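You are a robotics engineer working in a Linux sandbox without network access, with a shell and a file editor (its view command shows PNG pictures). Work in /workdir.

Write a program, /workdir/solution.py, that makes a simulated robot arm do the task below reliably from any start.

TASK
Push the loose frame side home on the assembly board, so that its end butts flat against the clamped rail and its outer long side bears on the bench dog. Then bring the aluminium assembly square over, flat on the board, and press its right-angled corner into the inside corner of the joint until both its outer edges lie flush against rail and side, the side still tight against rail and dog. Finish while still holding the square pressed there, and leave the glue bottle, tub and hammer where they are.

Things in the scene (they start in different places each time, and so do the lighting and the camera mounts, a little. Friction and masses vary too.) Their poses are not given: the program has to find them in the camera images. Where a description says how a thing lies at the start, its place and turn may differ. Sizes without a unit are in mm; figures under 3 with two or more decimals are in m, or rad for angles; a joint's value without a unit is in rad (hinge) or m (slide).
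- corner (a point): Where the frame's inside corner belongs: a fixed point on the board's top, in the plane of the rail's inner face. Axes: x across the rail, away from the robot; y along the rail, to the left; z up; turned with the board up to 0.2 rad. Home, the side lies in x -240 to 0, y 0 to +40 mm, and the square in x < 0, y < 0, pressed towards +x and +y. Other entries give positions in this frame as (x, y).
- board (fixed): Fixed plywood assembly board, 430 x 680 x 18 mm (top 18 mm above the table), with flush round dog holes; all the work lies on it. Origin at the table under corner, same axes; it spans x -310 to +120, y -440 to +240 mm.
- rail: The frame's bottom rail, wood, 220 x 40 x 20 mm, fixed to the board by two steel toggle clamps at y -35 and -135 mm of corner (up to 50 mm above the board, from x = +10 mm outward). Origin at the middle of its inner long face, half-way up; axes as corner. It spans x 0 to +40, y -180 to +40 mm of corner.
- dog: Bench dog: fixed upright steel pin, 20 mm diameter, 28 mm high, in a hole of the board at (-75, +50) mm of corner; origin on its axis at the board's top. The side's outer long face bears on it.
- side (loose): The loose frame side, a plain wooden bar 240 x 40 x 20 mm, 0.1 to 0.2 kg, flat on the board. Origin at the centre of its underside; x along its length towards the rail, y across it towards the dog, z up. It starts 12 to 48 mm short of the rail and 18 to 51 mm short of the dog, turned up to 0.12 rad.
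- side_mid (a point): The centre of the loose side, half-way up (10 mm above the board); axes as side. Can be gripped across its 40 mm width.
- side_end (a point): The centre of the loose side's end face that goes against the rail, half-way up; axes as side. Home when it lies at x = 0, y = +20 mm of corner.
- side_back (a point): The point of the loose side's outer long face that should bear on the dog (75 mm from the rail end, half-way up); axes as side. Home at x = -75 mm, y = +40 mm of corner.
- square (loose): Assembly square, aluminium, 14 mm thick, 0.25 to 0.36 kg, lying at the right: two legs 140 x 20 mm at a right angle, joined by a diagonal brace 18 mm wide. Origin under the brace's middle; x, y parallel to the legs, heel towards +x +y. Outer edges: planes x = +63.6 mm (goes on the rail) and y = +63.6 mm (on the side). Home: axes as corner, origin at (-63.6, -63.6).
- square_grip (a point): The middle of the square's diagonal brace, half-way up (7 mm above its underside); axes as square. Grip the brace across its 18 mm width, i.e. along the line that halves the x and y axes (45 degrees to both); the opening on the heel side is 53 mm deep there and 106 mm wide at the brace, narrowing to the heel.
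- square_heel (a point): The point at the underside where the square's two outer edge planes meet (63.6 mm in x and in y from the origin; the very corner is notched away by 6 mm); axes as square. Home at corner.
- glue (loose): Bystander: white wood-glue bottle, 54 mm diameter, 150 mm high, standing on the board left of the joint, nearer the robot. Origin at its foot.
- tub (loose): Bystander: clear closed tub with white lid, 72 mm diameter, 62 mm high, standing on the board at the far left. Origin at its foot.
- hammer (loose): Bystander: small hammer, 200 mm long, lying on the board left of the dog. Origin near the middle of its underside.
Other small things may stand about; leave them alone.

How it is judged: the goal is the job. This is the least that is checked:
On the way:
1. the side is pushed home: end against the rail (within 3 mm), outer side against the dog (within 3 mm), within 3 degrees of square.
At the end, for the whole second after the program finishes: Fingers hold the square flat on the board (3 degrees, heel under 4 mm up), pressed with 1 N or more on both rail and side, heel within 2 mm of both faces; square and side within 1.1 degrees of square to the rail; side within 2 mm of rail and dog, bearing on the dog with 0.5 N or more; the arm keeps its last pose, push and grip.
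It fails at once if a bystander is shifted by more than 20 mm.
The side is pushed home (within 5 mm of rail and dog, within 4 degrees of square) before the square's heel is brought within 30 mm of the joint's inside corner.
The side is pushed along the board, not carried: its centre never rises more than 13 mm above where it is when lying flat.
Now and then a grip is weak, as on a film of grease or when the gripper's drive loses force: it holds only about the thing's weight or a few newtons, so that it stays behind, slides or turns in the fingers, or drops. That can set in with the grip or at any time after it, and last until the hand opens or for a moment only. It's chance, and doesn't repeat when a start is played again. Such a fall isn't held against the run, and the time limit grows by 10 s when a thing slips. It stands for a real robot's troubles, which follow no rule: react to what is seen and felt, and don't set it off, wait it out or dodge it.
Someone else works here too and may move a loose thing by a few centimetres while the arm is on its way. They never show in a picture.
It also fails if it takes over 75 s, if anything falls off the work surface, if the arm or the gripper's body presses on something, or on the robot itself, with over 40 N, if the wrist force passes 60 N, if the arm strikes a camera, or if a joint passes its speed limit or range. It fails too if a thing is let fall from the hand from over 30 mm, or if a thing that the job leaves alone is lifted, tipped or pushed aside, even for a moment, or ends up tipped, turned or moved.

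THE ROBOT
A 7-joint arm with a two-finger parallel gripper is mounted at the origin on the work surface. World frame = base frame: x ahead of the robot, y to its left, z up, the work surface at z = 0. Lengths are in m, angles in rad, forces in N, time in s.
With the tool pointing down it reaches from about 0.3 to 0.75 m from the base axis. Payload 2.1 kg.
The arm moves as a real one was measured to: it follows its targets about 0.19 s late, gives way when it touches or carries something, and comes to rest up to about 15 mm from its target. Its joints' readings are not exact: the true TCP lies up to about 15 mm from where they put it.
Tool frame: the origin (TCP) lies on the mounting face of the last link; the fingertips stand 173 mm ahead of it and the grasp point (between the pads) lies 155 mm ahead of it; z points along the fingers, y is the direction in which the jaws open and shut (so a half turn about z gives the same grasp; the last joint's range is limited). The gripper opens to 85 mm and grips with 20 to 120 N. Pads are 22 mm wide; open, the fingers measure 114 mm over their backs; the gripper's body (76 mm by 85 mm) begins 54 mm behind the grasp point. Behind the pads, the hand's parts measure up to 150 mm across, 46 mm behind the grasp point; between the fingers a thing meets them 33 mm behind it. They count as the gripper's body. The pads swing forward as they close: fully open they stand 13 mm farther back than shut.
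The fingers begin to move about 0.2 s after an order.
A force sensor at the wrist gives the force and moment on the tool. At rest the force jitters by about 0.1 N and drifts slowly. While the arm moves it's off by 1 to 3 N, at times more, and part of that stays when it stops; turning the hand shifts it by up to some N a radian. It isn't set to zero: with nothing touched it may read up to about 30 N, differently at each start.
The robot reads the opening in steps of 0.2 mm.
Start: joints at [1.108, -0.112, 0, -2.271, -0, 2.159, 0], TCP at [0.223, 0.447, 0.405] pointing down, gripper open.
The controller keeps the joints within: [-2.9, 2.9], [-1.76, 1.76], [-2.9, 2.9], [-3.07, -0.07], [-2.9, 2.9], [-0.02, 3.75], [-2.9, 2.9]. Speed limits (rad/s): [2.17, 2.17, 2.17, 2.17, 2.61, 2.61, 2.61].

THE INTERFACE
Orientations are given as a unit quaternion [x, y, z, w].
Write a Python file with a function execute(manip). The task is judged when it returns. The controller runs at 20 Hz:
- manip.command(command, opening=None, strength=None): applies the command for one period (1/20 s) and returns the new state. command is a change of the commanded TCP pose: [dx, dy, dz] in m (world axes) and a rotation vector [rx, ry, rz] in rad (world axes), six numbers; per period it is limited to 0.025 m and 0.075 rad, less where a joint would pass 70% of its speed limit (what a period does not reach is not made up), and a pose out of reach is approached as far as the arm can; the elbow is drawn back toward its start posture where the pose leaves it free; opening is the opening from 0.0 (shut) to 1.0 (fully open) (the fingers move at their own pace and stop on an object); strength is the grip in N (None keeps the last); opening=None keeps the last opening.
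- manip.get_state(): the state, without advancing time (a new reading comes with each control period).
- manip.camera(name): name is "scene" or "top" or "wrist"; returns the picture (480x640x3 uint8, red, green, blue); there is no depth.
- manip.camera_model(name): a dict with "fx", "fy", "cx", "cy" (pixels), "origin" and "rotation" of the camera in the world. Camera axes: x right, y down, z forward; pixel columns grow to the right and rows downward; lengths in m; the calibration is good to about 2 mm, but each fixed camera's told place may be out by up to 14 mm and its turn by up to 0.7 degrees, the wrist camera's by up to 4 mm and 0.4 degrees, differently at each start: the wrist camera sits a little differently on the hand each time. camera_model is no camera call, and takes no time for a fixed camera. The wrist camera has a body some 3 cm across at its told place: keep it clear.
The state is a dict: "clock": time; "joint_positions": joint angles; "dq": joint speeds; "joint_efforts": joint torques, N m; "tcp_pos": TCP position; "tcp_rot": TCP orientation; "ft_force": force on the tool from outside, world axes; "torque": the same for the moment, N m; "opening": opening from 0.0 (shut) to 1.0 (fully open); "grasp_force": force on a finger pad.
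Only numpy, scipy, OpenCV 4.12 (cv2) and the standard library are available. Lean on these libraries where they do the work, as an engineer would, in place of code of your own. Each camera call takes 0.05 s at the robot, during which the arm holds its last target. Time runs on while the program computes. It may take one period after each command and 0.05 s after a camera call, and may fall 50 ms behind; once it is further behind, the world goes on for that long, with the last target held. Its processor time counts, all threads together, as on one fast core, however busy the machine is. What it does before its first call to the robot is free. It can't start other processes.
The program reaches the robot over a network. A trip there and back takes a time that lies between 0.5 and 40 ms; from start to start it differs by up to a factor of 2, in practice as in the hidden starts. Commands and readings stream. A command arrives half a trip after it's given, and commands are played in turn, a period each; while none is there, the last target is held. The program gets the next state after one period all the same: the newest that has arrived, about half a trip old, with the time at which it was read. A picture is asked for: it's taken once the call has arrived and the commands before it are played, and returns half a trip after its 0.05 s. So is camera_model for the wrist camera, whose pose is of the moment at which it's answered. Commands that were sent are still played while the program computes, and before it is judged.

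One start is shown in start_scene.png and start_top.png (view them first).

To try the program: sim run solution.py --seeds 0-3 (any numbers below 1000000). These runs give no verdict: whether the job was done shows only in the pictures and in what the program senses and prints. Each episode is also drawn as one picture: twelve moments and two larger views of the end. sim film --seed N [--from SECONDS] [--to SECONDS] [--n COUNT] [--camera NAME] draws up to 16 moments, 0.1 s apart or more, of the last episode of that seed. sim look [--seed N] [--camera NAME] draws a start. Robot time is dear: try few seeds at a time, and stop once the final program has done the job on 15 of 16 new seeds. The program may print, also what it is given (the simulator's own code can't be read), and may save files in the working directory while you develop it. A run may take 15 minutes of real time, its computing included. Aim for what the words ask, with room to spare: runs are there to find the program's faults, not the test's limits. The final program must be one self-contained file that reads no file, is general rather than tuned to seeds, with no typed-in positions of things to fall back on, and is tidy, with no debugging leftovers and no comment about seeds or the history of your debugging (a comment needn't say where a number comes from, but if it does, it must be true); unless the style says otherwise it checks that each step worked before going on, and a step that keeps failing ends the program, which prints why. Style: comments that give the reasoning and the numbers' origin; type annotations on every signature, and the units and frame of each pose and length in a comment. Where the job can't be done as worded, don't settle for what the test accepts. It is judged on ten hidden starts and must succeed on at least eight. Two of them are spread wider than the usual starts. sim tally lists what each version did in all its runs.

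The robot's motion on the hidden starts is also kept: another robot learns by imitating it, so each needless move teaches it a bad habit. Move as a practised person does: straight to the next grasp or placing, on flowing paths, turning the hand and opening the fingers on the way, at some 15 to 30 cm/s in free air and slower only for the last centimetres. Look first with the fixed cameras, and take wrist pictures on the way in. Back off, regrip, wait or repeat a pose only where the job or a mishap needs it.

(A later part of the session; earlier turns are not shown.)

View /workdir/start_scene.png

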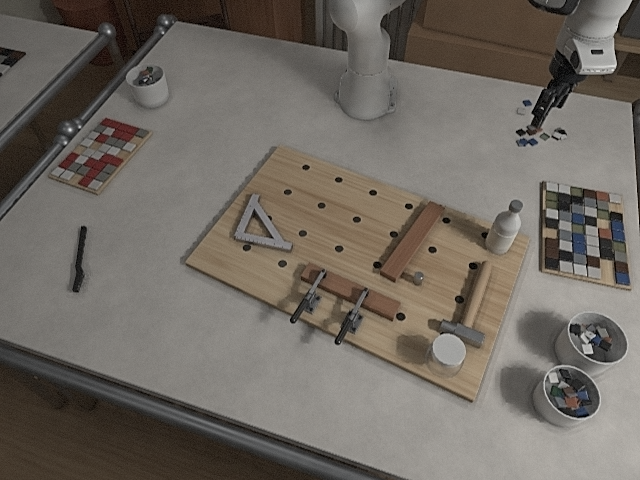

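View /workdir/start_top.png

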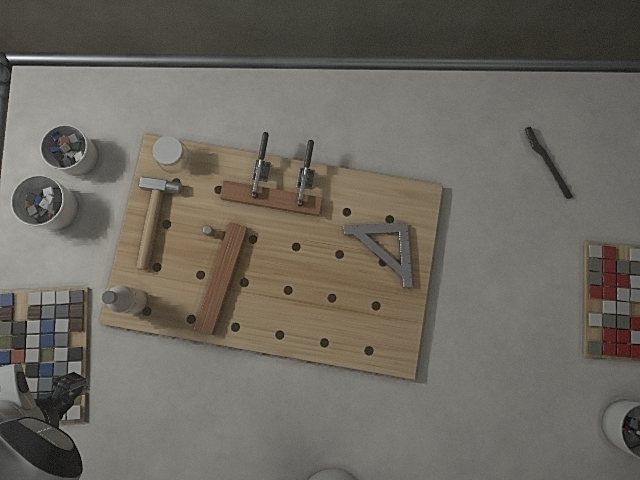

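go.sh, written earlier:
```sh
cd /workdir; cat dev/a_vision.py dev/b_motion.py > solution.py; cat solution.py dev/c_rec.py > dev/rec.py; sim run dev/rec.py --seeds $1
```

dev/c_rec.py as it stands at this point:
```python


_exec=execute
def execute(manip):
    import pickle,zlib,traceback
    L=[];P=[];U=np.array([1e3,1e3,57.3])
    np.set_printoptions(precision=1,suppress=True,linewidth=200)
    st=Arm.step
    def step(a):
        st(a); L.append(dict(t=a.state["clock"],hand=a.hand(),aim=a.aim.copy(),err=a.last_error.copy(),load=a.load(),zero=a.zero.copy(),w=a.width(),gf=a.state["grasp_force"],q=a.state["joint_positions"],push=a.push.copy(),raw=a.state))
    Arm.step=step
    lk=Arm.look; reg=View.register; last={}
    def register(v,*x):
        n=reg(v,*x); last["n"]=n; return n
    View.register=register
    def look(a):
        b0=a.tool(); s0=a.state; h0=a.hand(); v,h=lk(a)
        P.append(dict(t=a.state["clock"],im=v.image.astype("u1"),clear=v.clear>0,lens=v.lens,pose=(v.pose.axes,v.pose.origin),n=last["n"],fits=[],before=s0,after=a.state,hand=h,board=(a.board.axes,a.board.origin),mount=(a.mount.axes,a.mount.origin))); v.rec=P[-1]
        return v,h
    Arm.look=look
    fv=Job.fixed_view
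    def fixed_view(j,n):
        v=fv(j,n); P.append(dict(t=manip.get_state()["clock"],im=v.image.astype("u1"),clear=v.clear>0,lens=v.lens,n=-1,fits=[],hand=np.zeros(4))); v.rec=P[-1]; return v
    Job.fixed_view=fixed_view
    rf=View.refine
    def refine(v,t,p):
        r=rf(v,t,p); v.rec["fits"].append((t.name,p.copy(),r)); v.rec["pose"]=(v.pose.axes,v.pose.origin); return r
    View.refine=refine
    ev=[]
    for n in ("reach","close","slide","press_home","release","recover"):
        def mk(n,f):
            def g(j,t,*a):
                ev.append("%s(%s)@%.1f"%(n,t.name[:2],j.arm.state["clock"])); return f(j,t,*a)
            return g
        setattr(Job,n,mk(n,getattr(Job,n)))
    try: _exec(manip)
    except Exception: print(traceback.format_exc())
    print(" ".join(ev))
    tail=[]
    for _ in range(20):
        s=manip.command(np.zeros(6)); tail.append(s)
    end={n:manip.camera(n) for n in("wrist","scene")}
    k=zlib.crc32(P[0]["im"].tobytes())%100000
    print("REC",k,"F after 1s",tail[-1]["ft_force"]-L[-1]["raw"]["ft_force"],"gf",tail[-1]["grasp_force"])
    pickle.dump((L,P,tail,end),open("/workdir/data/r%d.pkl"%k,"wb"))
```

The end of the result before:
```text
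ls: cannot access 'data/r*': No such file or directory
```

```bash
cd /workdir; python3 - <<'E'
s=open("dev/c_rec.py").read()
s=s.replace("        st(a); L","        if a.state['clock']>STOP: raise Failure('dev stop')\n        st(a); L").replace("_exec=execute","_exec=execute\nSTOP=70")
s=s.replace("    except Exception: print(traceback.format_exc())","    except BaseException:\n        print(traceback.format_exc()); pickle.dump((L,P,[],{}),open('/workdir/data/rfail.pkl','wb'))")
open("dev/c_rec.py","w").write(s)
E
sed -i 's/^STOP=.*/STOP=14/' dev/c_rec.py; bash dev/go.sh 3 | tee /tmp/o; python3 dev/show.py $(grep -oP "REC \K\d+" /tmp/o) 0 20 2
```

View /workdir/pics/m.png

```text
seed 3: ran (16.54 s, 0.07 s of it while the program computed)
  peaks (forces smoothed over 0.04 s; joint_speed as a share of its limit): {'wrist_N': 6.37, 'joint_speed': 0.32}
  printed:
    Stopped: dev stop.
    reach(si)@0.3 close(si)@4.5 slide(si)@5.2 press_home(si)@6.0 release(si)@8.1 reach(sq)@8.5 close(sq)@12.4 release(sq)@13.1 reach(si)@13.5
    REC 91960 F after 1s [ 1.7 -1.4  0.6] gf 0.0
seed 3 drawn, picture: /workdir/pics/film_19_3.png
1 run
0.32 [-408.   335.7  214.5   61.5] e [0. 0. 0.] [-0.1  0.  -0. ] F [ 0.2  0.  -0.2] -0.00 w85.1 g0 q7 -0.00 z [-2.8 -0.  -0.1]
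0.42 [-408.   335.7  214.5   61.5] e [ 0.3 -0.4 -1.7] [-0.1  0.  -0.1] F [ 0.1 -0.1  0. ] 0.00 w85.1 g0 q7 -0.00 z [-2.7 -0.  -0.2]
0.52 [-407.7  335.4  214.2   61.4] e [ 1.6 -2.7 -8. ] [-0.1  0.  -0.5] F [ 0.4  0.1 -0.5] -0.00 w84.5 g0 q7 -0.00 z [-2.7  0.  -0.2]
0.62 [-406.6  332.8  210.2   61.2] e [  3.8  -6.1 -13.5] [ 0.1 -0.  -1.2] F [ 0.6 -0.2 -1.4] -0.00 w71.6 g0 q7 0.00 z [-2.5 -0.2 -0.7]
0.72 [-402.8  327.5  200.8   60.4] e [  5.7  -9.5 -11.7] [ 0.2 -0.2 -2. ] F [ 0.6 -1.4  0.6] -0.01 w66.0 g0 q7 0.00 z [-2.4 -0.5 -1.2]
0.82 [-396.2  318.1  189.1   58.8] e [  6.2 -12.   -3. ] [ 0.3 -0.3 -2.5] F [-0.5 -1.   1.9] 0.00 w66.0 g0 q7 0.01 z [-2.1 -0.8 -0.4]
0.92 [-387.1  305.1  179.4   56.4] e [  5.6 -12.8   6.9] [ 0.5 -0.5 -2.6] F [ 0.6 -0.6  0.8] 0.01 w66.0 g0 q7 0.02 z [-2.7 -1.3  0.4]
1.02 [-375.8  289.8  174.3   53.3] e [  3.7 -13.3  14.2] [ 0.7 -0.8 -2.4] F [-0.5 -0.5  0.1] -0.00 w66.0 g0 q7 0.04 z [-2.3 -1.4  0.9]
1.12 [-363.1  272.1  175.3   49.8] e [  1.5 -13.3  16.1] [ 0.8 -1.  -2. ] F [-1.4  0.5  1. ] 0.00 w66.0 g0 q7 0.06 z [-2.7 -1.4  1.2]
1.22 [-349.1  252.4  180.8   46.1] e [ -1.2 -13.1  12.4] [ 0.5 -0.9 -1.6] F [ 1.1  1.2 -0.4] 0.00 w66.0 g0 q7 0.08 z [-3.1 -1.4  1.3]
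1.32 [-335.2  230.   187.7   42.3] e [ -3.6 -12.1   5.8] [-0.  -0.3 -1.4] F [ 0.2  0.5 -1.6] -0.00 w66.0 g0 q7 0.10 z [-2.9 -0.8  0.6]
1.42 [-322.3  205.1  193.1   38.2] e [-4.5 -9.7 -0.7] [-0.5  0.3 -1.1] F [-1.4  0.5 -0.3] 0.01 w66.0 g0 q7 0.12 z [-2.6 -0.2 -0.9]
1.52 [-310.7  178.6  195.5   34.1] e [-3.7 -5.9 -4.7] [-0.8  0.7 -0.9] F [1.7 0.9 1.4] 0.01 w66.0 g0 q7 0.14 z [-3.3  0.1 -0.8]
1.62 [-299.8  151.9  195.1   29.9] e [-1.5 -1.9 -5.6] [-0.8  0.9 -0.7] F [ 0.4 -0.5 -1.5] -0.01 w66.0 g0 q7 0.16 z [-2.7  0.8 -0.6]
1.72 [-288.9  126.2  193.    25.7] e [ 1.1  1.5 -4.2] [-0.7  0.9 -0.5] F [-2.1  0.6 -1.2] -0.01 w66.0 g0 q7 0.18 z [-2.3  0.5 -1. ]
1.82 [-277.1  102.3  191.    21.5] e [ 3.2  3.4 -1.9] [-0.5  0.7 -0.3] F [-0.4 -0.4  2. ] 0.01 w66.0 g0 q7 0.20 z [-2.9  0.8 -1.4]
1.92 [-265.6   79.6  190.3   17.4] e [ 4.4  4.2 -0.6] [-0.4  0.6 -0.1] F [-0.5  0.6  1.7] 0.00 w66.0 g0 q7 0.21 z [-3.3  0.7 -0.4]
2.02 [-255.1   57.6  189.9   13.4] e [ 6.3  5.  -0. ] [-0.4  0.5  0.2] F [ 1.2 -2.1 -1.2] -0.00 w66.0 g0 q7 0.23 z [-3.4  1.1  0.1]
2.12 [-243.7   37.3  190.3    9.7] e [ 7.4  5.8 -0.5] [-0.5  0.5  0.4] F [ 1.1  0.2 -0.6] -0.01 w66.0 g0 q7 0.24 z [-2.3  0.5 -0.5]
2.22 [-231.2   18.6  190.9    6.3] e [ 6.5  6.3 -5.4] [-0.6  0.6  0.7] F [-0.9  0.6 -0.7] 0.01 w66.0 g0 q7 0.25 z [-2.   0.4 -0.5]
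2.41 [-212.7  -14.2  176.9    0.9] e [  2.   13.9 -13.4] [-0.6 -0.5  1.8] F [ 0.1  1.6 -2.6] 0.02 w66.0 g0 q7 0.26 z [-3.   0.4 -0.7]
2.51 [-206.3  -25.4  164.4   -0.6] e [ -0.4  18.4 -13.7] [ 0.  -0.9  2.2] F [0.5 0.6 1.2] -0.01 w66.0 g0 q7 0.26 z [-2.9  1.1 -1.5]
2.61 [-199.1  -29.9  150.3   -1.6] e [  0.3  15.4 -17.1] [ 0.5 -1.1  1.5] F [-0.4 -0.8  1.5] -0.01 w66.0 g0 q7 0.27 z [-2.5  1.1 -1.1]
2.71 [-190.9  -31.9  131.8   -2.8] e [ -1.6   8.8 -19.5] [ 0.7 -0.6  0.9] F [-0.4 -0.4  0. ] -0.02 w66.0 g0 q7 0.27 z [-3.1  0.6 -0.3]
2.90 [-179.9  -40.7   84.5   -5.9] e [-8.4  4.3 -4.4] [0.5 0.1 2. ] F [ 1.5 -0.2  2.9] 0.01 w66.0 g0 q7 0.26 z [-3.4  0.2 -0.6]
3.00 [-180.1  -46.9   62.8   -6.7] e [-8.5  7.7  8.9] [ 0.6 -0.3  2.6] F [0.4 0.4 1. ] 0.00 w66.0 g0 q7 0.25 z [-2.9  0.4  0.8]
3.10 [-181.   -49.8   49.8   -6.8] e [-6.6 11.2 12.9] [ 1.  -0.9  2.7] F [ 1.4  0.2 -0. ] 0.02 w66.0 g0 q7 0.24 z [-2.6  0.9  1.1]
3.20 [-180.7  -48.4   42.1   -6.4] e [-6.2 11.2 10.3] [ 1.  -1.   2.3] F [-0.6  0.1 -0.6] -0.01 w66.0 g0 q7 0.22 z [-2.3  0.8  0.9]
3.40 [-181.6  -41.5   30.8   -5.4] e [-6.3  4.9  6.4] [ 0.4 -0.4  1.2] F [ 0.3 -0.5 -0.2] -0.01 w66.0 g0 q7 0.20 z [-2.8  0.8  0.6]
3.50 [-183.8  -39.3   26.3   -5. ] e [-4.1  1.4  8.2] [ 0.1 -0.3  0.7] F [ 0.4 -0.6 -0.5] -0.02 w66.0 g0 q7 0.19 z [-2.8  0.8  0.6]
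3.60 [-185.   -39.1   24.1   -4.9] e [-2.2  0.5  9.3] [ 0.1 -0.4  0.5] F [ 0.5 -0.7 -0.6] -0.01 w66.0 g0 q7 0.19 z [-2.8  0.8  0.6]
3.70 [-185.1  -39.6   23.7   -4.9] e [-1.3  0.9  9.3] [ 0.1 -0.4  0.5] F [-0.1 -0.6 -0.7] -0.00 w66.0 g0 q7 0.19 z [-2.8  0.8  0.6]
3.90 [-184.8  -39.9   23.5   -4.9] e [-1.6  1.6  8.9] [ 0.1 -0.4  0.5] F [-0.1 -0.6 -0.9] -0.02 w66.0 g0 q7 0.19 z [-2.8  0.8  0.6]
4.00 [-184.5  -39.4   24.    -4.9] e [-1.8  1.3  6.3] [ 0.  -0.4  0.5] F [-0.1 -0.4 -1. ] -0.01 w66.0 g0 q7 0.19 z [-2.8  0.8  0.6]
4.10 [-184.1  -38.7   24.2   -4.8] e [-2.1  0.7  1. ] [-0.  -0.3  0.4] F [ 0.  -0.6 -1.1] -0.00 w66.0 g0 q7 0.18 z [-2.8  0.8  0.6]
4.20 [-184.2  -37.8   23.5   -4.7] e [-2.4 -0.1 -4.1] [-0.1 -0.1  0.3] F [-1.1 -0.5 -1. ] -0.01 w66.0 g0 q7 0.18 z [-2.8  0.8  0.6]
4.30 [-185.6  -37.4   20.7   -4.5] e [-1.6 -0.7 -7.4] [-0.2  0.2  0.1] F [-0.5 -0.6 -1.5] -0.01 w66.0 g0 q7 0.18 z [-2.8  0.8  0.6]
4.40 [-187.4  -37.7   15.5   -4.4] e [ 0.  -0.7 -7.3] [-0.2  0.4 -0. ] F [-0.4 -0.5 -1.3] -0.01 w66.0 g0 q7 0.18 z [-2.8  0.8  0.6]
4.50 [-188.9  -38.4    9.    -4.3] e [ 1.8 -0.2 -3.4] [-0.1  0.3 -0.2] F [ 0.1 -0.9 -0.7] -0.00 w66.0 g0 q7 0.18 z [-2.8  0.8  0.6]
4.60 [-190.4  -39.2    3.3   -4.3] e [3.2 0.6 1.9] [ 0.1  0.2 -0.2] F [-0.1 -0.6 -0.7] -0.01 w66.0 g0 q7 0.18 z [-2.8  0.8  0.6]
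4.70 [-191.6  -39.7   -0.    -4.4] e [4.7 1.3 6.1] [ 0.1 -0.1 -0.2] F [-0.1 -0.9 -0.9] -0.01 w66.0 g0 q7 0.18 z [-2.8  0.8  0.6]
4.80 [-191.   -39.6   -0.2   -4.4] e [5.2 1.5 7.7] [ 0.1 -0.2 -0.1] F [ 0.3 -0.5  0.1] -0.01 w65.4 g0 q7 0.18 z [-2.8  0.8  0.6]
4.90 [-188.3  -39.1    1.2   -4.4] e [3.4 1.2 6.7] [ 0.1 -0.  -0.1] F [ 0.6 -0.9 -0.5] -0.01 w51.8 g0 q7 0.18 z [-2.8  0.8  0.6]
5.00 [-185.   -38.4    3.1   -4.4] e [0.2 0.5 5.1] [-0.   0.2 -0.1] F [ 0.1 -0.6  1.3] 0.00 w38.3 g63 q7 0.18 z [-2.8  0.8  0.6]
5.10 [-183.2  -37.9    4.2   -4.4] e [-2.8 -0.2  3.1] [-0.1  0.6 -0.1] F [-0.4 -0.3  1. ] -0.01 w38.3 g63 q7 0.18 z [-2.8  0.8  0.6]
5.29 [-183.3  -37.5    4.2   -4.4] e [-3.1 -0.6  0. ] [-0.2  0.6 -0.1] F [-0.2 -0.6  1.4] -0.02 w38.3 g63 q7 0.18 z [-2.8  0.8  0.6]
5.39 [-183.3  -37.3    4.1   -4.4] e [-2.4  0.4  0. ] [-0.3  0.6  0. ] F [ 0.  -0.4  1.2] -0.00 w38.3 g63 q7 0.18 z [-2.8  0.8  0.6]
5.49 [-183.5  -36.3    4.1   -4.3] e [-0.6  2.8  0. ] [-0.3  0.6  0.3] F [-0.3 -0.   1.7] -0.01 w38.3 g63 q7 0.18 z [-2.8  0.8  0.6]
5.59 [-183.4  -33.3    4.6   -4. ] e [2.4 5.7 0. ] [-0.3  0.5  0.5] F [0.2 0.1 1.5] -0.01 w38.3 g63 q7 0.18 z [-2.8  0.8  0.6]
5.69 [-181.9  -27.4    6.4   -3.4] e [5.6 7.4 0. ] [-0.4  0.4  0.6] F [ 0.9 -0.4  0.8] 0.00 w38.3 g63 q7 0.18 z [-2.8  0.8  0.6]
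5.79 [-177.9  -19.4    9.3   -2.4] e [7.1 7.5 0. ] [-0.6  0.3  0.4] F [ 0.7 -0.2  1.8] -0.01 w38.3 g63 q7 0.18 z [-2.8  0.8  0.6]
5.89 [-171.7  -10.2   12.1   -1.6] e [6.3 6.  0. ] [-0.6  0.2  0.1] F [ 0.9 -1.4  0.8] -0.00 w38.3 g63 q7 0.19 z [-2.8  0.8  0.6]
6.08 [-159.3    7.7   14.5   -0.3] e [-0.9 -3.   0. ] [-0.5  0.2 -0.5] F [-0.4 -0.7  1.6] -0.01 w38.3 g63 q7 0.21 z [-2.7  0.6  0.6]
6.18 [-155.7   12.6   13.8    0. ] e [-2.7 -5.5  0. ] [-0.4  0.2 -0.4] F [-0.3  0.1  0.8] 0.00 w38.3 g63 q7 0.21 z [-3.   0.4  0.6]
6.28 [-153.8   14.5   12.9    0.4] e [-1.6 -4.   0. ] [-0.3  0.1 -0.1] F [ 0.3 -0.4  1.2] 0.00 w38.3 g63 q7 0.21 z [-3.   0.4  0.6]
6.38 [-151.6   15.9   12.9    0.7] e [-0.5 -2.   0. ] [-0.1 -0.  -0.1] F [ 0.2 -0.2  1.4] 0.00 w38.3 g63 q7 0.21 z [-3.   0.4  0.6]
6.48 [-149.1   17.6   13.6    1. ] e [0. 0. 0.] [-0.  -0.1 -0.3] F [0.3 0.  0.7] -0.00 w38.3 g63 q7 0.21 z [-3.   0.4  0.6]
6.58 [-147.4   18.3   14.1    1. ] e [0. 0. 0.] [ 0.  -0.1 -0.4] F [0.8 1.9 0.8] 0.16 w38.3 g63 q7 0.22 z [-3.   0.4  0.6]
6.68 [-146.7   18.4   14.2    0.8] e [0. 0. 0.] [ 0.1 -0.2 -0.2] F [1.8 1.  0.8] 0.11 w38.3 g63 q7 0.22 z [-3.   0.4  0.6]
6.78 [-146.7   18.5   14.5    0.7] e [0. 0. 0.] [ 0.2 -0.3 -0.1] F [1.6 1.7 0.9] 0.12 w38.3 g63 q7 0.22 z [-3.   0.4  0.6]
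6.88 [-146.6   18.7   14.7    0.6] e [0. 0. 0.] [ 0.2 -0.4 -0. ] F [2.1 2.1 1.4] 0.14 w38.3 g63 q7 0.23 z [-3.   0.4  0.6]
6.98 [-146.6   18.8   14.8    0.6] e [0. 0. 0.] [ 0.2 -0.4  0.1] F [2.4 2.1 1.3] 0.15 w38.3 g63 q7 0.23 z [-3.   0.4  0.6]
7.08 [-146.5   18.9   14.8    0.5] e [0. 0. 0.] [ 0.2 -0.4  0.1] F [2.5 2.7 1.3] 0.18 w38.3 g63 q7 0.23 z [-3.   0.4  0.6]
7.18 [-146.5   18.9   14.9    0.5] e [0. 0. 0.] [ 0.2 -0.4  0.2] F [2.7 2.9 1.4] 0.19 w38.3 g63 q7 0.23 z [-3.   0.4  0.6]
7.28 [-146.5   19.    14.9    0.5] e [0. 0. 0.] [ 0.2 -0.4  0.2] F [2.9 3.6 1.2] 0.21 w38.3 g63 q7 0.23 z [-3.   0.4  0.6]
7.38 [-146.4   19.    14.9    0.5] e [0. 0. 0.] [ 0.2 -0.4  0.2] F [3.4 3.6 1.3] 0.23 w38.3 g63 q7 0.23 z [-3.   0.4  0.6]
7.48 [-146.4   19.    14.9    0.5] e [0. 0. 0.] [ 0.2 -0.4  0.2] F [3.6 4.  1.4] 0.24 w38.3 g63 q7 0.23 z [-3.   0.4  0.6]
7.58 [-146.4   19.    14.9    0.5] e [0. 0. 0.] [ 0.2 -0.4  0.2] F [3.5 4.2 1.4] 0.25 w38.3 g63 q7 0.23 z [-3.   0.4  0.6]
7.68 [-146.4   19.1   14.9    0.5] e [0. 0. 0.] [ 0.2 -0.4  0.2] F [3.9 4.  1.1] 0.26 w38.3 g63 q7 0.23 z [-3.   0.4  0.6]
7.78 [-146.4   19.1   14.9    0.5] e [0. 0. 0.] [ 0.2 -0.4  0.2] F [3.6 4.5 1.4] 0.26 w38.3 g63 q7 0.23 z [-3.   0.4  0.6]
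7.88 [-146.4   19.1   14.9    0.5] e [0. 0. 0.] [ 0.2 -0.4  0.2] F [3.9 4.6 1.1] 0.28 w38.3 g63 q7 0.23 z [-3.   0.4  0.6]
7.98 [-146.4   19.1   14.9    0.5] e [0. 0. 0.] [ 0.2 -0.4  0.2] F [4.4 4.6 1.5] 0.28 w38.3 g63 q7 0.23 z [-3.   0.4  0.6]
8.18 [-147.8   19.1   14.4    0.5] e [0. 0. 0.] [ 0.2 -0.5 -0. ] F [4.2 4.6 1.5] 0.29 w38.3 g63 q7 0.23 z [-3.   0.4  0.6]
8.28 [-147.8   19.1   14.4    0.5] e [ 0. -0.  0.] [ 0.2 -0.5  0. ] F [4.5 4.5 1.4] 0.29 w38.3 g63 q7 0.23 z [-3.   0.4  0.6]
8.38 [-147.8   19.1   14.4    0.5] e [0. 0. 0.] [ 0.2 -0.5  0. ] F [4.3 4.2 0.9] 0.26 w38.9 g41 q7 0.23 z [-3.   0.4  0.6]
8.47 [-144.1   22.8   17.1    0.7] e [-1.2 -1.  -0.7] [ 0.1 -0.3 -0.1] F [ 0.   0.5 -1.4] 0.02 w52.8 g0 q7 0.23 z [-3.   0.4  0.6]
8.57 [-139.3   28.2   21.3    1.1] e [-6.4 -6.6 -4.4] [-0.2  0.3 -0.5] F [-0.8 -0.3 -1.3] 0.01 w65.6 g0 q7 0.23 z [-3.   0.4  0.6]
8.68 [-137.5   30.1   23.4    1.2] e [ -9.8 -10.5  -3.5] [-0.4  0.8 -0.7] F [ 0.6 -0.5 -0.6] -0.00 w66.0 g0 q7 0.23 z [-3.   0.4  0.6]
8.78 [-136.3   29.7   25.4    1.1] e [-10.8 -11.1   4.4] [-0.5  1.  -0.8] F [ 0.7 -0.7  0. ] 0.01 w66.0 g0 q7 0.23 z [-3.   0.4  0.6]
8.88 [-135.2   28.    31.     0.9] e [-12.6 -11.9  13.8] [-0.5  1.2 -0.9] F [0.6 0.2 0.8] 0.01 w66.0 g0 q7 0.23 z [-3.   0.4  0.6]
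8.97 [-136.4   23.9   43.3    0.6] e [-12.8 -14.   19.2] [-0.5  1.  -1.3] F [-1.9  0.1  0.3] -0.02 w66.0 g0 q7 0.23 z [-3.   0.4  1. ]
9.07 [-138.3   16.1   62.5   -0.3] e [-11.9 -16.5  16.4] [-0.4  0.5 -1.9] F [-0.2 -1.9 -0.4] 0.00 w66.0 g0 q7 0.23 z [-3.9  0.   1.1]
9.18 [-140.5    3.1   85.3   -1.8] e [-10.9 -18.    5.6] [-0.2  0.1 -2.3] F [-0.2  0.2 -2.8] -0.00 w59.0 g0 q7 0.24 z [-4.  -0.4  1. ]
9.28 [-143.5  -15.5  105.5   -4.2] e [ -9.7 -17.4  -8.8] [-0.2  0.1 -2.5] F [ 1.9  0.6 -1. ] -0.00 w44.9 g0 q7 0.25 z [-3.8 -0.6  0. ]
9.38 [-148.   -38.9  117.7   -7.1] e [ -7.6 -14.3 -21.3] [-0.1  0.4 -2.3] F [ 1.7 -1.2 -1.9] -0.02 w44.1 g0 q7 0.26 z [-2.9  0.2 -0.7]
9.47 [-155.2  -65.5  119.4  -10.5] e [ -4.   -9.8 -26.4] [-0.1  0.7 -2. ] F [-0.3  1.5 -0.7] 0.01 w44.1 g0 q7 0.27 z [-2.1 -0.1 -1.6]
9.57 [-165.1  -93.   113.1  -14.1] e [  3.1  -5.3 -22.6] [-0.   0.  -1.7] F [-0.5  0.9 -0.5] -0.00 w44.1 g0 q7 0.28 z [-2.3  0.6 -2. ]
9.68 [-172.4 -119.6  105.   -17.9] e [ 10.   -2.6 -14.2] [-0.  -0.9 -1.3] F [0.5 1.2 0.9] 0.01 w44.1 g0 q7 0.29 z [-2.3  0.8 -1.8]
9.78 [-175.9 -145.5   98.9  -21.7] e [13.2 -1.7 -6.7] [ 0.  -1.1 -1. ] F [-0.  -1.3  0.3] -0.01 w44.1 g0 q7 0.30 z [-2.1  1.  -1. ]
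9.88 [-176.6 -171.5   95.2  -25.4] e [12.6 -1.4 -1.9] [ 0.1 -0.9 -0.8] F [-0.7  0.2  1. ] -0.00 w44.1 g0 q7 0.31 z [-2.4  0.7 -0.7]
9.97 [-177.7 -197.5   93.3  -29.1] e [11.2 -0.8  1. ] [ 0.3 -0.6 -0.6] F [0.1 0.2 2.3] 0.01 w44.1 g0 q7 0.32 z [-3.1  0.7 -0.5]
10.07 [-178.3 -223.5   93.7  -32.6] e [10.   0.8  1.8] [ 0.5 -0.3 -0.4] F [-1.3 -1.5  0.1] 0.00 w44.1 g0 q7 0.33 z [-2.7  0.2  0.5]
10.18 [-177.4 -248.4   95.4  -36.1] e [7.8 3.5 0.5] [ 0.6 -0.1 -0.1] F [ 1.1  0.7 -0.7] 0.00 w44.1 g0 q7 0.34 z [-2.6 -0.5  0.6]
10.38 [-170.6 -284.8   98.8  -41.3] e [-1.6 14.7 -3.8] [0.3 1.1 1.8] F [-0.2  0.  -0.7] 0.02 w44.1 g0 q7 0.34 z [-2.1  0.8  0.3]
10.47 [-170.5 -294.3   97.3  -42.6] e [-3.4 15.1 -5.3] [0.4 1.2 1.6] F [-0.3 -0.5  0. ] -0.01 w44.1 g0 q7 0.35 z [-2.   1.2  0.1]
10.57 [-172.  -299.6   93.7  -43.8] e [-3.7  8.3 -9.5] [0.4 1.  0.9] F [-0.8 -1.  -0. ] -0.00 w44.1 g0 q7 0.35 z [-2.2  0.8 -0.1]
10.78 [-178.4 -313.6   77.1  -46.8] e [  0.4   3.3 -13.6] [-0.2 -0.   1.4] F [ 0.5 -0.4  1.4] 0.02 w44.1 g0 q7 0.36 z [-2.5  0.5  0.2]
10.88 [-181.2 -320.5   65.3  -47.9] e [ 3.6  6.9 -9. ] [-0.3 -0.6  2.2] F [-0.1  0.6 -0.2] -0.01 w44.1 g0 q7 0.36 z [-2.2  0.2  0.5]
10.97 [-180.2 -324.3   54.8  -48.4] e [ 4.3  9.2 -7.7] [-0.2 -0.8  2.5] F [-1.1  0.7 -0.7] 0.00 w44.1 g0 q7 0.36 z [-2.2  0.5  0.1]
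11.07 [-177.9 -324.3   43.4  -48.3] e [ 2.2  9.8 -5.5] [-0.  -0.6  2.5] F [ 0.1 -0.8  1. ] -0.00 w44.1 g0 q7 0.35 z [-2.4  0.7 -0.3]
11.27 [-175.5 -320.6   21.9  -47.6] e [-1.2  6.6  9.1] [ 0.1 -0.3  1.8] F [ 0.  -0.5  1.2] -0.01 w44.1 g0 q7 0.33 z [-2.4  0.5 -0. ]
11.37 [-175.8 -318.5   17.2  -47.3] e [-1.4  3.6 14.9] [ 0.  -0.4  1.4] F [-0.5 -0.8  0.6] -0.00 w44.1 g0 q7 0.33 z [-2.4  0.5 -0. ]
11.47 [-174.8 -318.2   17.8  -47. ] e [-1.5  2.1 15.7] [-0.1 -0.5  1.1] F [ 0.2 -0.5  0.4] -0.01 w44.1 g0 q7 0.33 z [-2.4  0.5 -0. ]
11.66 [-171.1 -320.3   23.8  -46.7] e [-5.   3.8 10.4] [-0.   0.1  0.8] F [-0.7  0.1 -0.2] -0.01 w44.1 g0 q7 0.32 z [-2.4  0.5 -0. ]
11.76 [-169.2 -321.2   27.6  -46.7] e [-7.1  4.7  4.2] [-0.   0.6  0.7] F [-0.5 -0.1 -0. ] -0.00 w44.1 g0 q7 0.32 z [-2.4  0.5 -0. ]
11.86 [-168.5 -321.    28.6  -46.6] e [-8.5  5.1 -3.3] [0.  0.9 0.6] F [-1.1  0.3  0.1] -0.01 w44.1 g0 q7 0.32 z [-2.4  0.5 -0. ]
11.96 [-171.  -318.6   26.4  -46.6] e [-7.7  3.8 -6.2] [-0.1  0.8  0.5] F [-0.9 -0.7  0.4] -0.00 w44.1 g0 q7 0.32 z [-2.4  0.5 -0. ]
12.06 [-175.4 -315.2   22.6  -46.5] e [-3.8  0.6 -5.9] [-0.4  0.4  0.4] F [-0.3 -0.2  0.1] -0.01 w44.1 g0 q7 0.32 z [-2.4  0.5 -0. ]
12.16 [-179.2 -312.8   18.4  -46.4] e [ 0.5 -2.4 -5.8] [-0.7 -0.1  0.3] F [-0.3 -0.1 -0.2] -0.01 w44.1 g0 q7 0.32 z [-2.4  0.5 -0. ]
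12.26 [-180.6 -312.5   13.7  -46.2] e [ 3.2 -3.8 -5.4] [-0.8 -0.4  0.2] F [-0.3 -0.6 -1.2] -0.02 w44.1 g0 q7 0.32 z [-2.4  0.5 -0. ]
12.36 [-180.5 -313.5    8.3  -46.1] e [ 3.7 -3.4 -3.6] [-0.6 -0.3  0.1] F [-1.  -0.3  0. ] -0.01 w44.1 g0 q7 0.32 z [-2.4  0.5 -0. ]
12.46 [-180.5 -314.6    2.8  -46. ] e [ 3.4 -2.2  0.1] [-0.3 -0.2 -0. ] F [-0.4  0.1  0.4] -0.01 w44.1 g0 q7 0.32 z [-2.4  0.5 -0. ]
12.56 [-180.9 -315.2   -1.4  -45.9] e [ 3.6 -1.3  4.3] [-0.1 -0.2 -0.1] F [-0.9 -0.2 -0. ] -0.02 w44.1 g0 q7 0.32 z [-2.4  0.5 -0. ]
12.66 [-181.2 -315.3   -2.9  -45.8] e [ 4.1 -1.   6.9] [-0.1 -0.2 -0.2] F [-0.4 -0.8 -0.2] -0.01 w43.5 g1 q7 0.32 z [-2.4  0.5 -0. ]
12.76 [-178.  -314.8   -1.4  -45.6] e [ 2.6 -1.4  6.4] [-0.  -0.1 -0.4] F [-0.5 -0.3 -0. ] -0.00 w29.6 g0 q7 0.32 z [-2.4  0.5 -0. ]
12.86 [-176.1 -315.9   -0.1  -45.5] e [-0.1 -1.1  5. ] [ 0.   0.1 -0.6] F [-0.1 -1.   3.4] -0.00 w15.5 g80 q7 0.32 z [-2.4  0.5 -0. ]
12.96 [-176.  -317.     0.1  -45.4] e [-1.3  0.2  4. ] [ 0.1  0.3 -0.6] F [-0.5 -0.5  3.1] -0.01 w15.5 g81 q7 0.32 z [-2.4  0.5 -0. ]
13.24 [-177.1 -319.2    0.4  -45.5] e [0.4 0.8 0.1] [0.2 0.2 0.1] F [-0.2 -0.3  2.8] -0.01 w15.5 g81 q7 0.32 z [-2.4  0.5 -0. ]
13.34 [-177.1 -319.     0.4  -45.5] e [0.4 0.9 0.1] [0.2 0.2 0.1] F [-0.2 -0.1  2.4] -0.01 w15.5 g81 q7 0.32 z [-2.4  0.5 -0. ]
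13.44 [-176.8 -318.7    0.4  -45.5] e [0.4 0.6 0.1] [0.2 0.2 0.1] F [-0.4 -0.4  0. ] -0.00 w22.8 g0 q7 0.32 z [-2.4  0.5 -0. ]
13.54 [-175.5 -318.7    1.   -45.5] e [-0.5  0.4 -0.3] [0.2 0.3 0. ] F [ 0.1 -0.1  0.6] -0.02 w37.5 g0 q7 0.32 z [-2.4  0.5 -0. ]
13.64 [-174.4 -318.7    1.6  -45.5] e [-1.8  0.4  1.1] [0.2 0.4 0. ] F [-0.7 -0.3 -0.1] -0.02 w43.9 g0 q7 0.32 z [-2.4  0.5 -0. ]
13.74 [-173.6 -319.2    2.4  -45.4] e [-2.6  0.6  7.5] [ 0.2  0.5 -0. ] F [-0.3  0.2  0.3] -0.00 w44.1 g0 q7 0.33 z [-2.4  0.5 -0. ]
13.84 [-173.4 -319.6    6.6  -45.4] e [-3.3  1.2 17. ] [ 0.3  0.5 -0. ] F [0.  0.3 1.6] -0.00 w44.1 g0 q7 0.33 z [-2.4  0.5 -0. ]
13.94 [-173.2 -319.7   18.   -45.4] e [-3.1  2.1 23.1] [0.2 0.2 0. ] F [ 0.5 -0.2  1.5] -0.00 w44.1 g0 q7 0.33 z [-2.4  0.5 -0. ]
14.04 [-172.1 -319.2   37.4  -45.3] e [-3.1  5.1 22. ] [-0.  -0.1  0.4] F [ 1.4 -1.5  0.2] 0.01 w44.1 g0 q7 0.34 z [-2.4  0.5 -0. ]
pic 0.12 n=-1 [0. 0. 0. 0.] [('side', array([-159.8,  -41.7,   -4.3])), ('square', array([-177.5, -315. ,   -0.9]))] 
pic 0.20 n=-1 [0. 0. 0. 0.] [] 
pic 2.36 n=5 [-222.3    2.2  184.6    3.6] [('side', array([-158.4,  -41. ,   -4.2]))] (array([645.8, 124.4,  23.9]), array([-0.6, -0.5,  1.9]))
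pic 2.85 n=4 [-183.9  -35.5  110.2   -4.4] [('side', array([-159. ,  -40.9,   -4.4]))] (array([644.4, 125.2,  23.7]), array([-0.6, -0.6,  2. ]))
pic 3.35 n=4 [-180.2  -45.9   36.6   -6. ] [('side', array([-158.5,  -40.6,   -4.4]))] (array([643.4, 127.8,  23.7]), array([-0.4, -0.7,  2.2]))
pic 3.85 n=3 [-185.   -39.9   23.3   -5. ] [('side', array([-158.5,  -40.4,   -4.5]))] (array([643.5, 127.8,  24.5]), array([-0.3, -0.8,  2.2]))
pic 5.19 n=0 [-183.2  -37.8    4.2   -4.4] [('side', array([-155.8,  -39.7,   -4.2]))] (array([643.5, 127.8,  24.5]), array([-0.3, -0.8,  2.2]))
pic 5.98 n=0 [-168.9   -6.1   12.9   -1.3] [('side', array([-142.1,   -7.1,   -1.9]))] (array([643.5, 127.8,  24.5]), array([-0.3, -0.8,  2.2]))
pic 8.12 n=1 [-147.8   19.1   14.4    0.5] [('side', array([-121.2,   19.1,   -0.2]))] (array([645. , 127.9,  25.1]), array([-0.3, -0.8,  2.2]))
pic 10.28 n=5 [-172.7 -255.1   97.8  -37.3] [('square', array([-176.9, -315.5,   -0.9]))] (array([642.7, 121.2,  20.7]), array([-0.7, -0.5,  1.8]))
pic 10.72 n=3 [-174.4 -306.1   87.9  -45.3] [('square', array([-177. , -315.8,   -1.1]))] (array([640.7, 121.8,  18.1]), array([-0.7, -0.3,  1.8]))
pic 11.17 n=2 [-177.6 -325.4   37.2  -48.4] [('square', array([-177.1, -316.1,   -1. ]))] (array([639.3, 125. ,  19.5]), array([-0.7, -0.3,  2.2]))
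pic 11.61 n=2 [-173.1 -319.3   20.1  -46.9] [('square', array([-177. , -316.3,   -1.1]))] (array([639.2, 125.3,  19.6]), array([-0.7, -0.3,  2.2]))
pic 13.05 n=2 [-176.4 -317.7    0.5  -45.4] [('square', array([-175.5, -317.5,   -0.6]))] (array([639.5, 125.6,  19.3]), array([-0.7, -0.3,  2.2]))
pic 13.14 n=-1 [0. 0. 0. 0.] [('side', array([-80.8,  16.7,   0.1]))]
```

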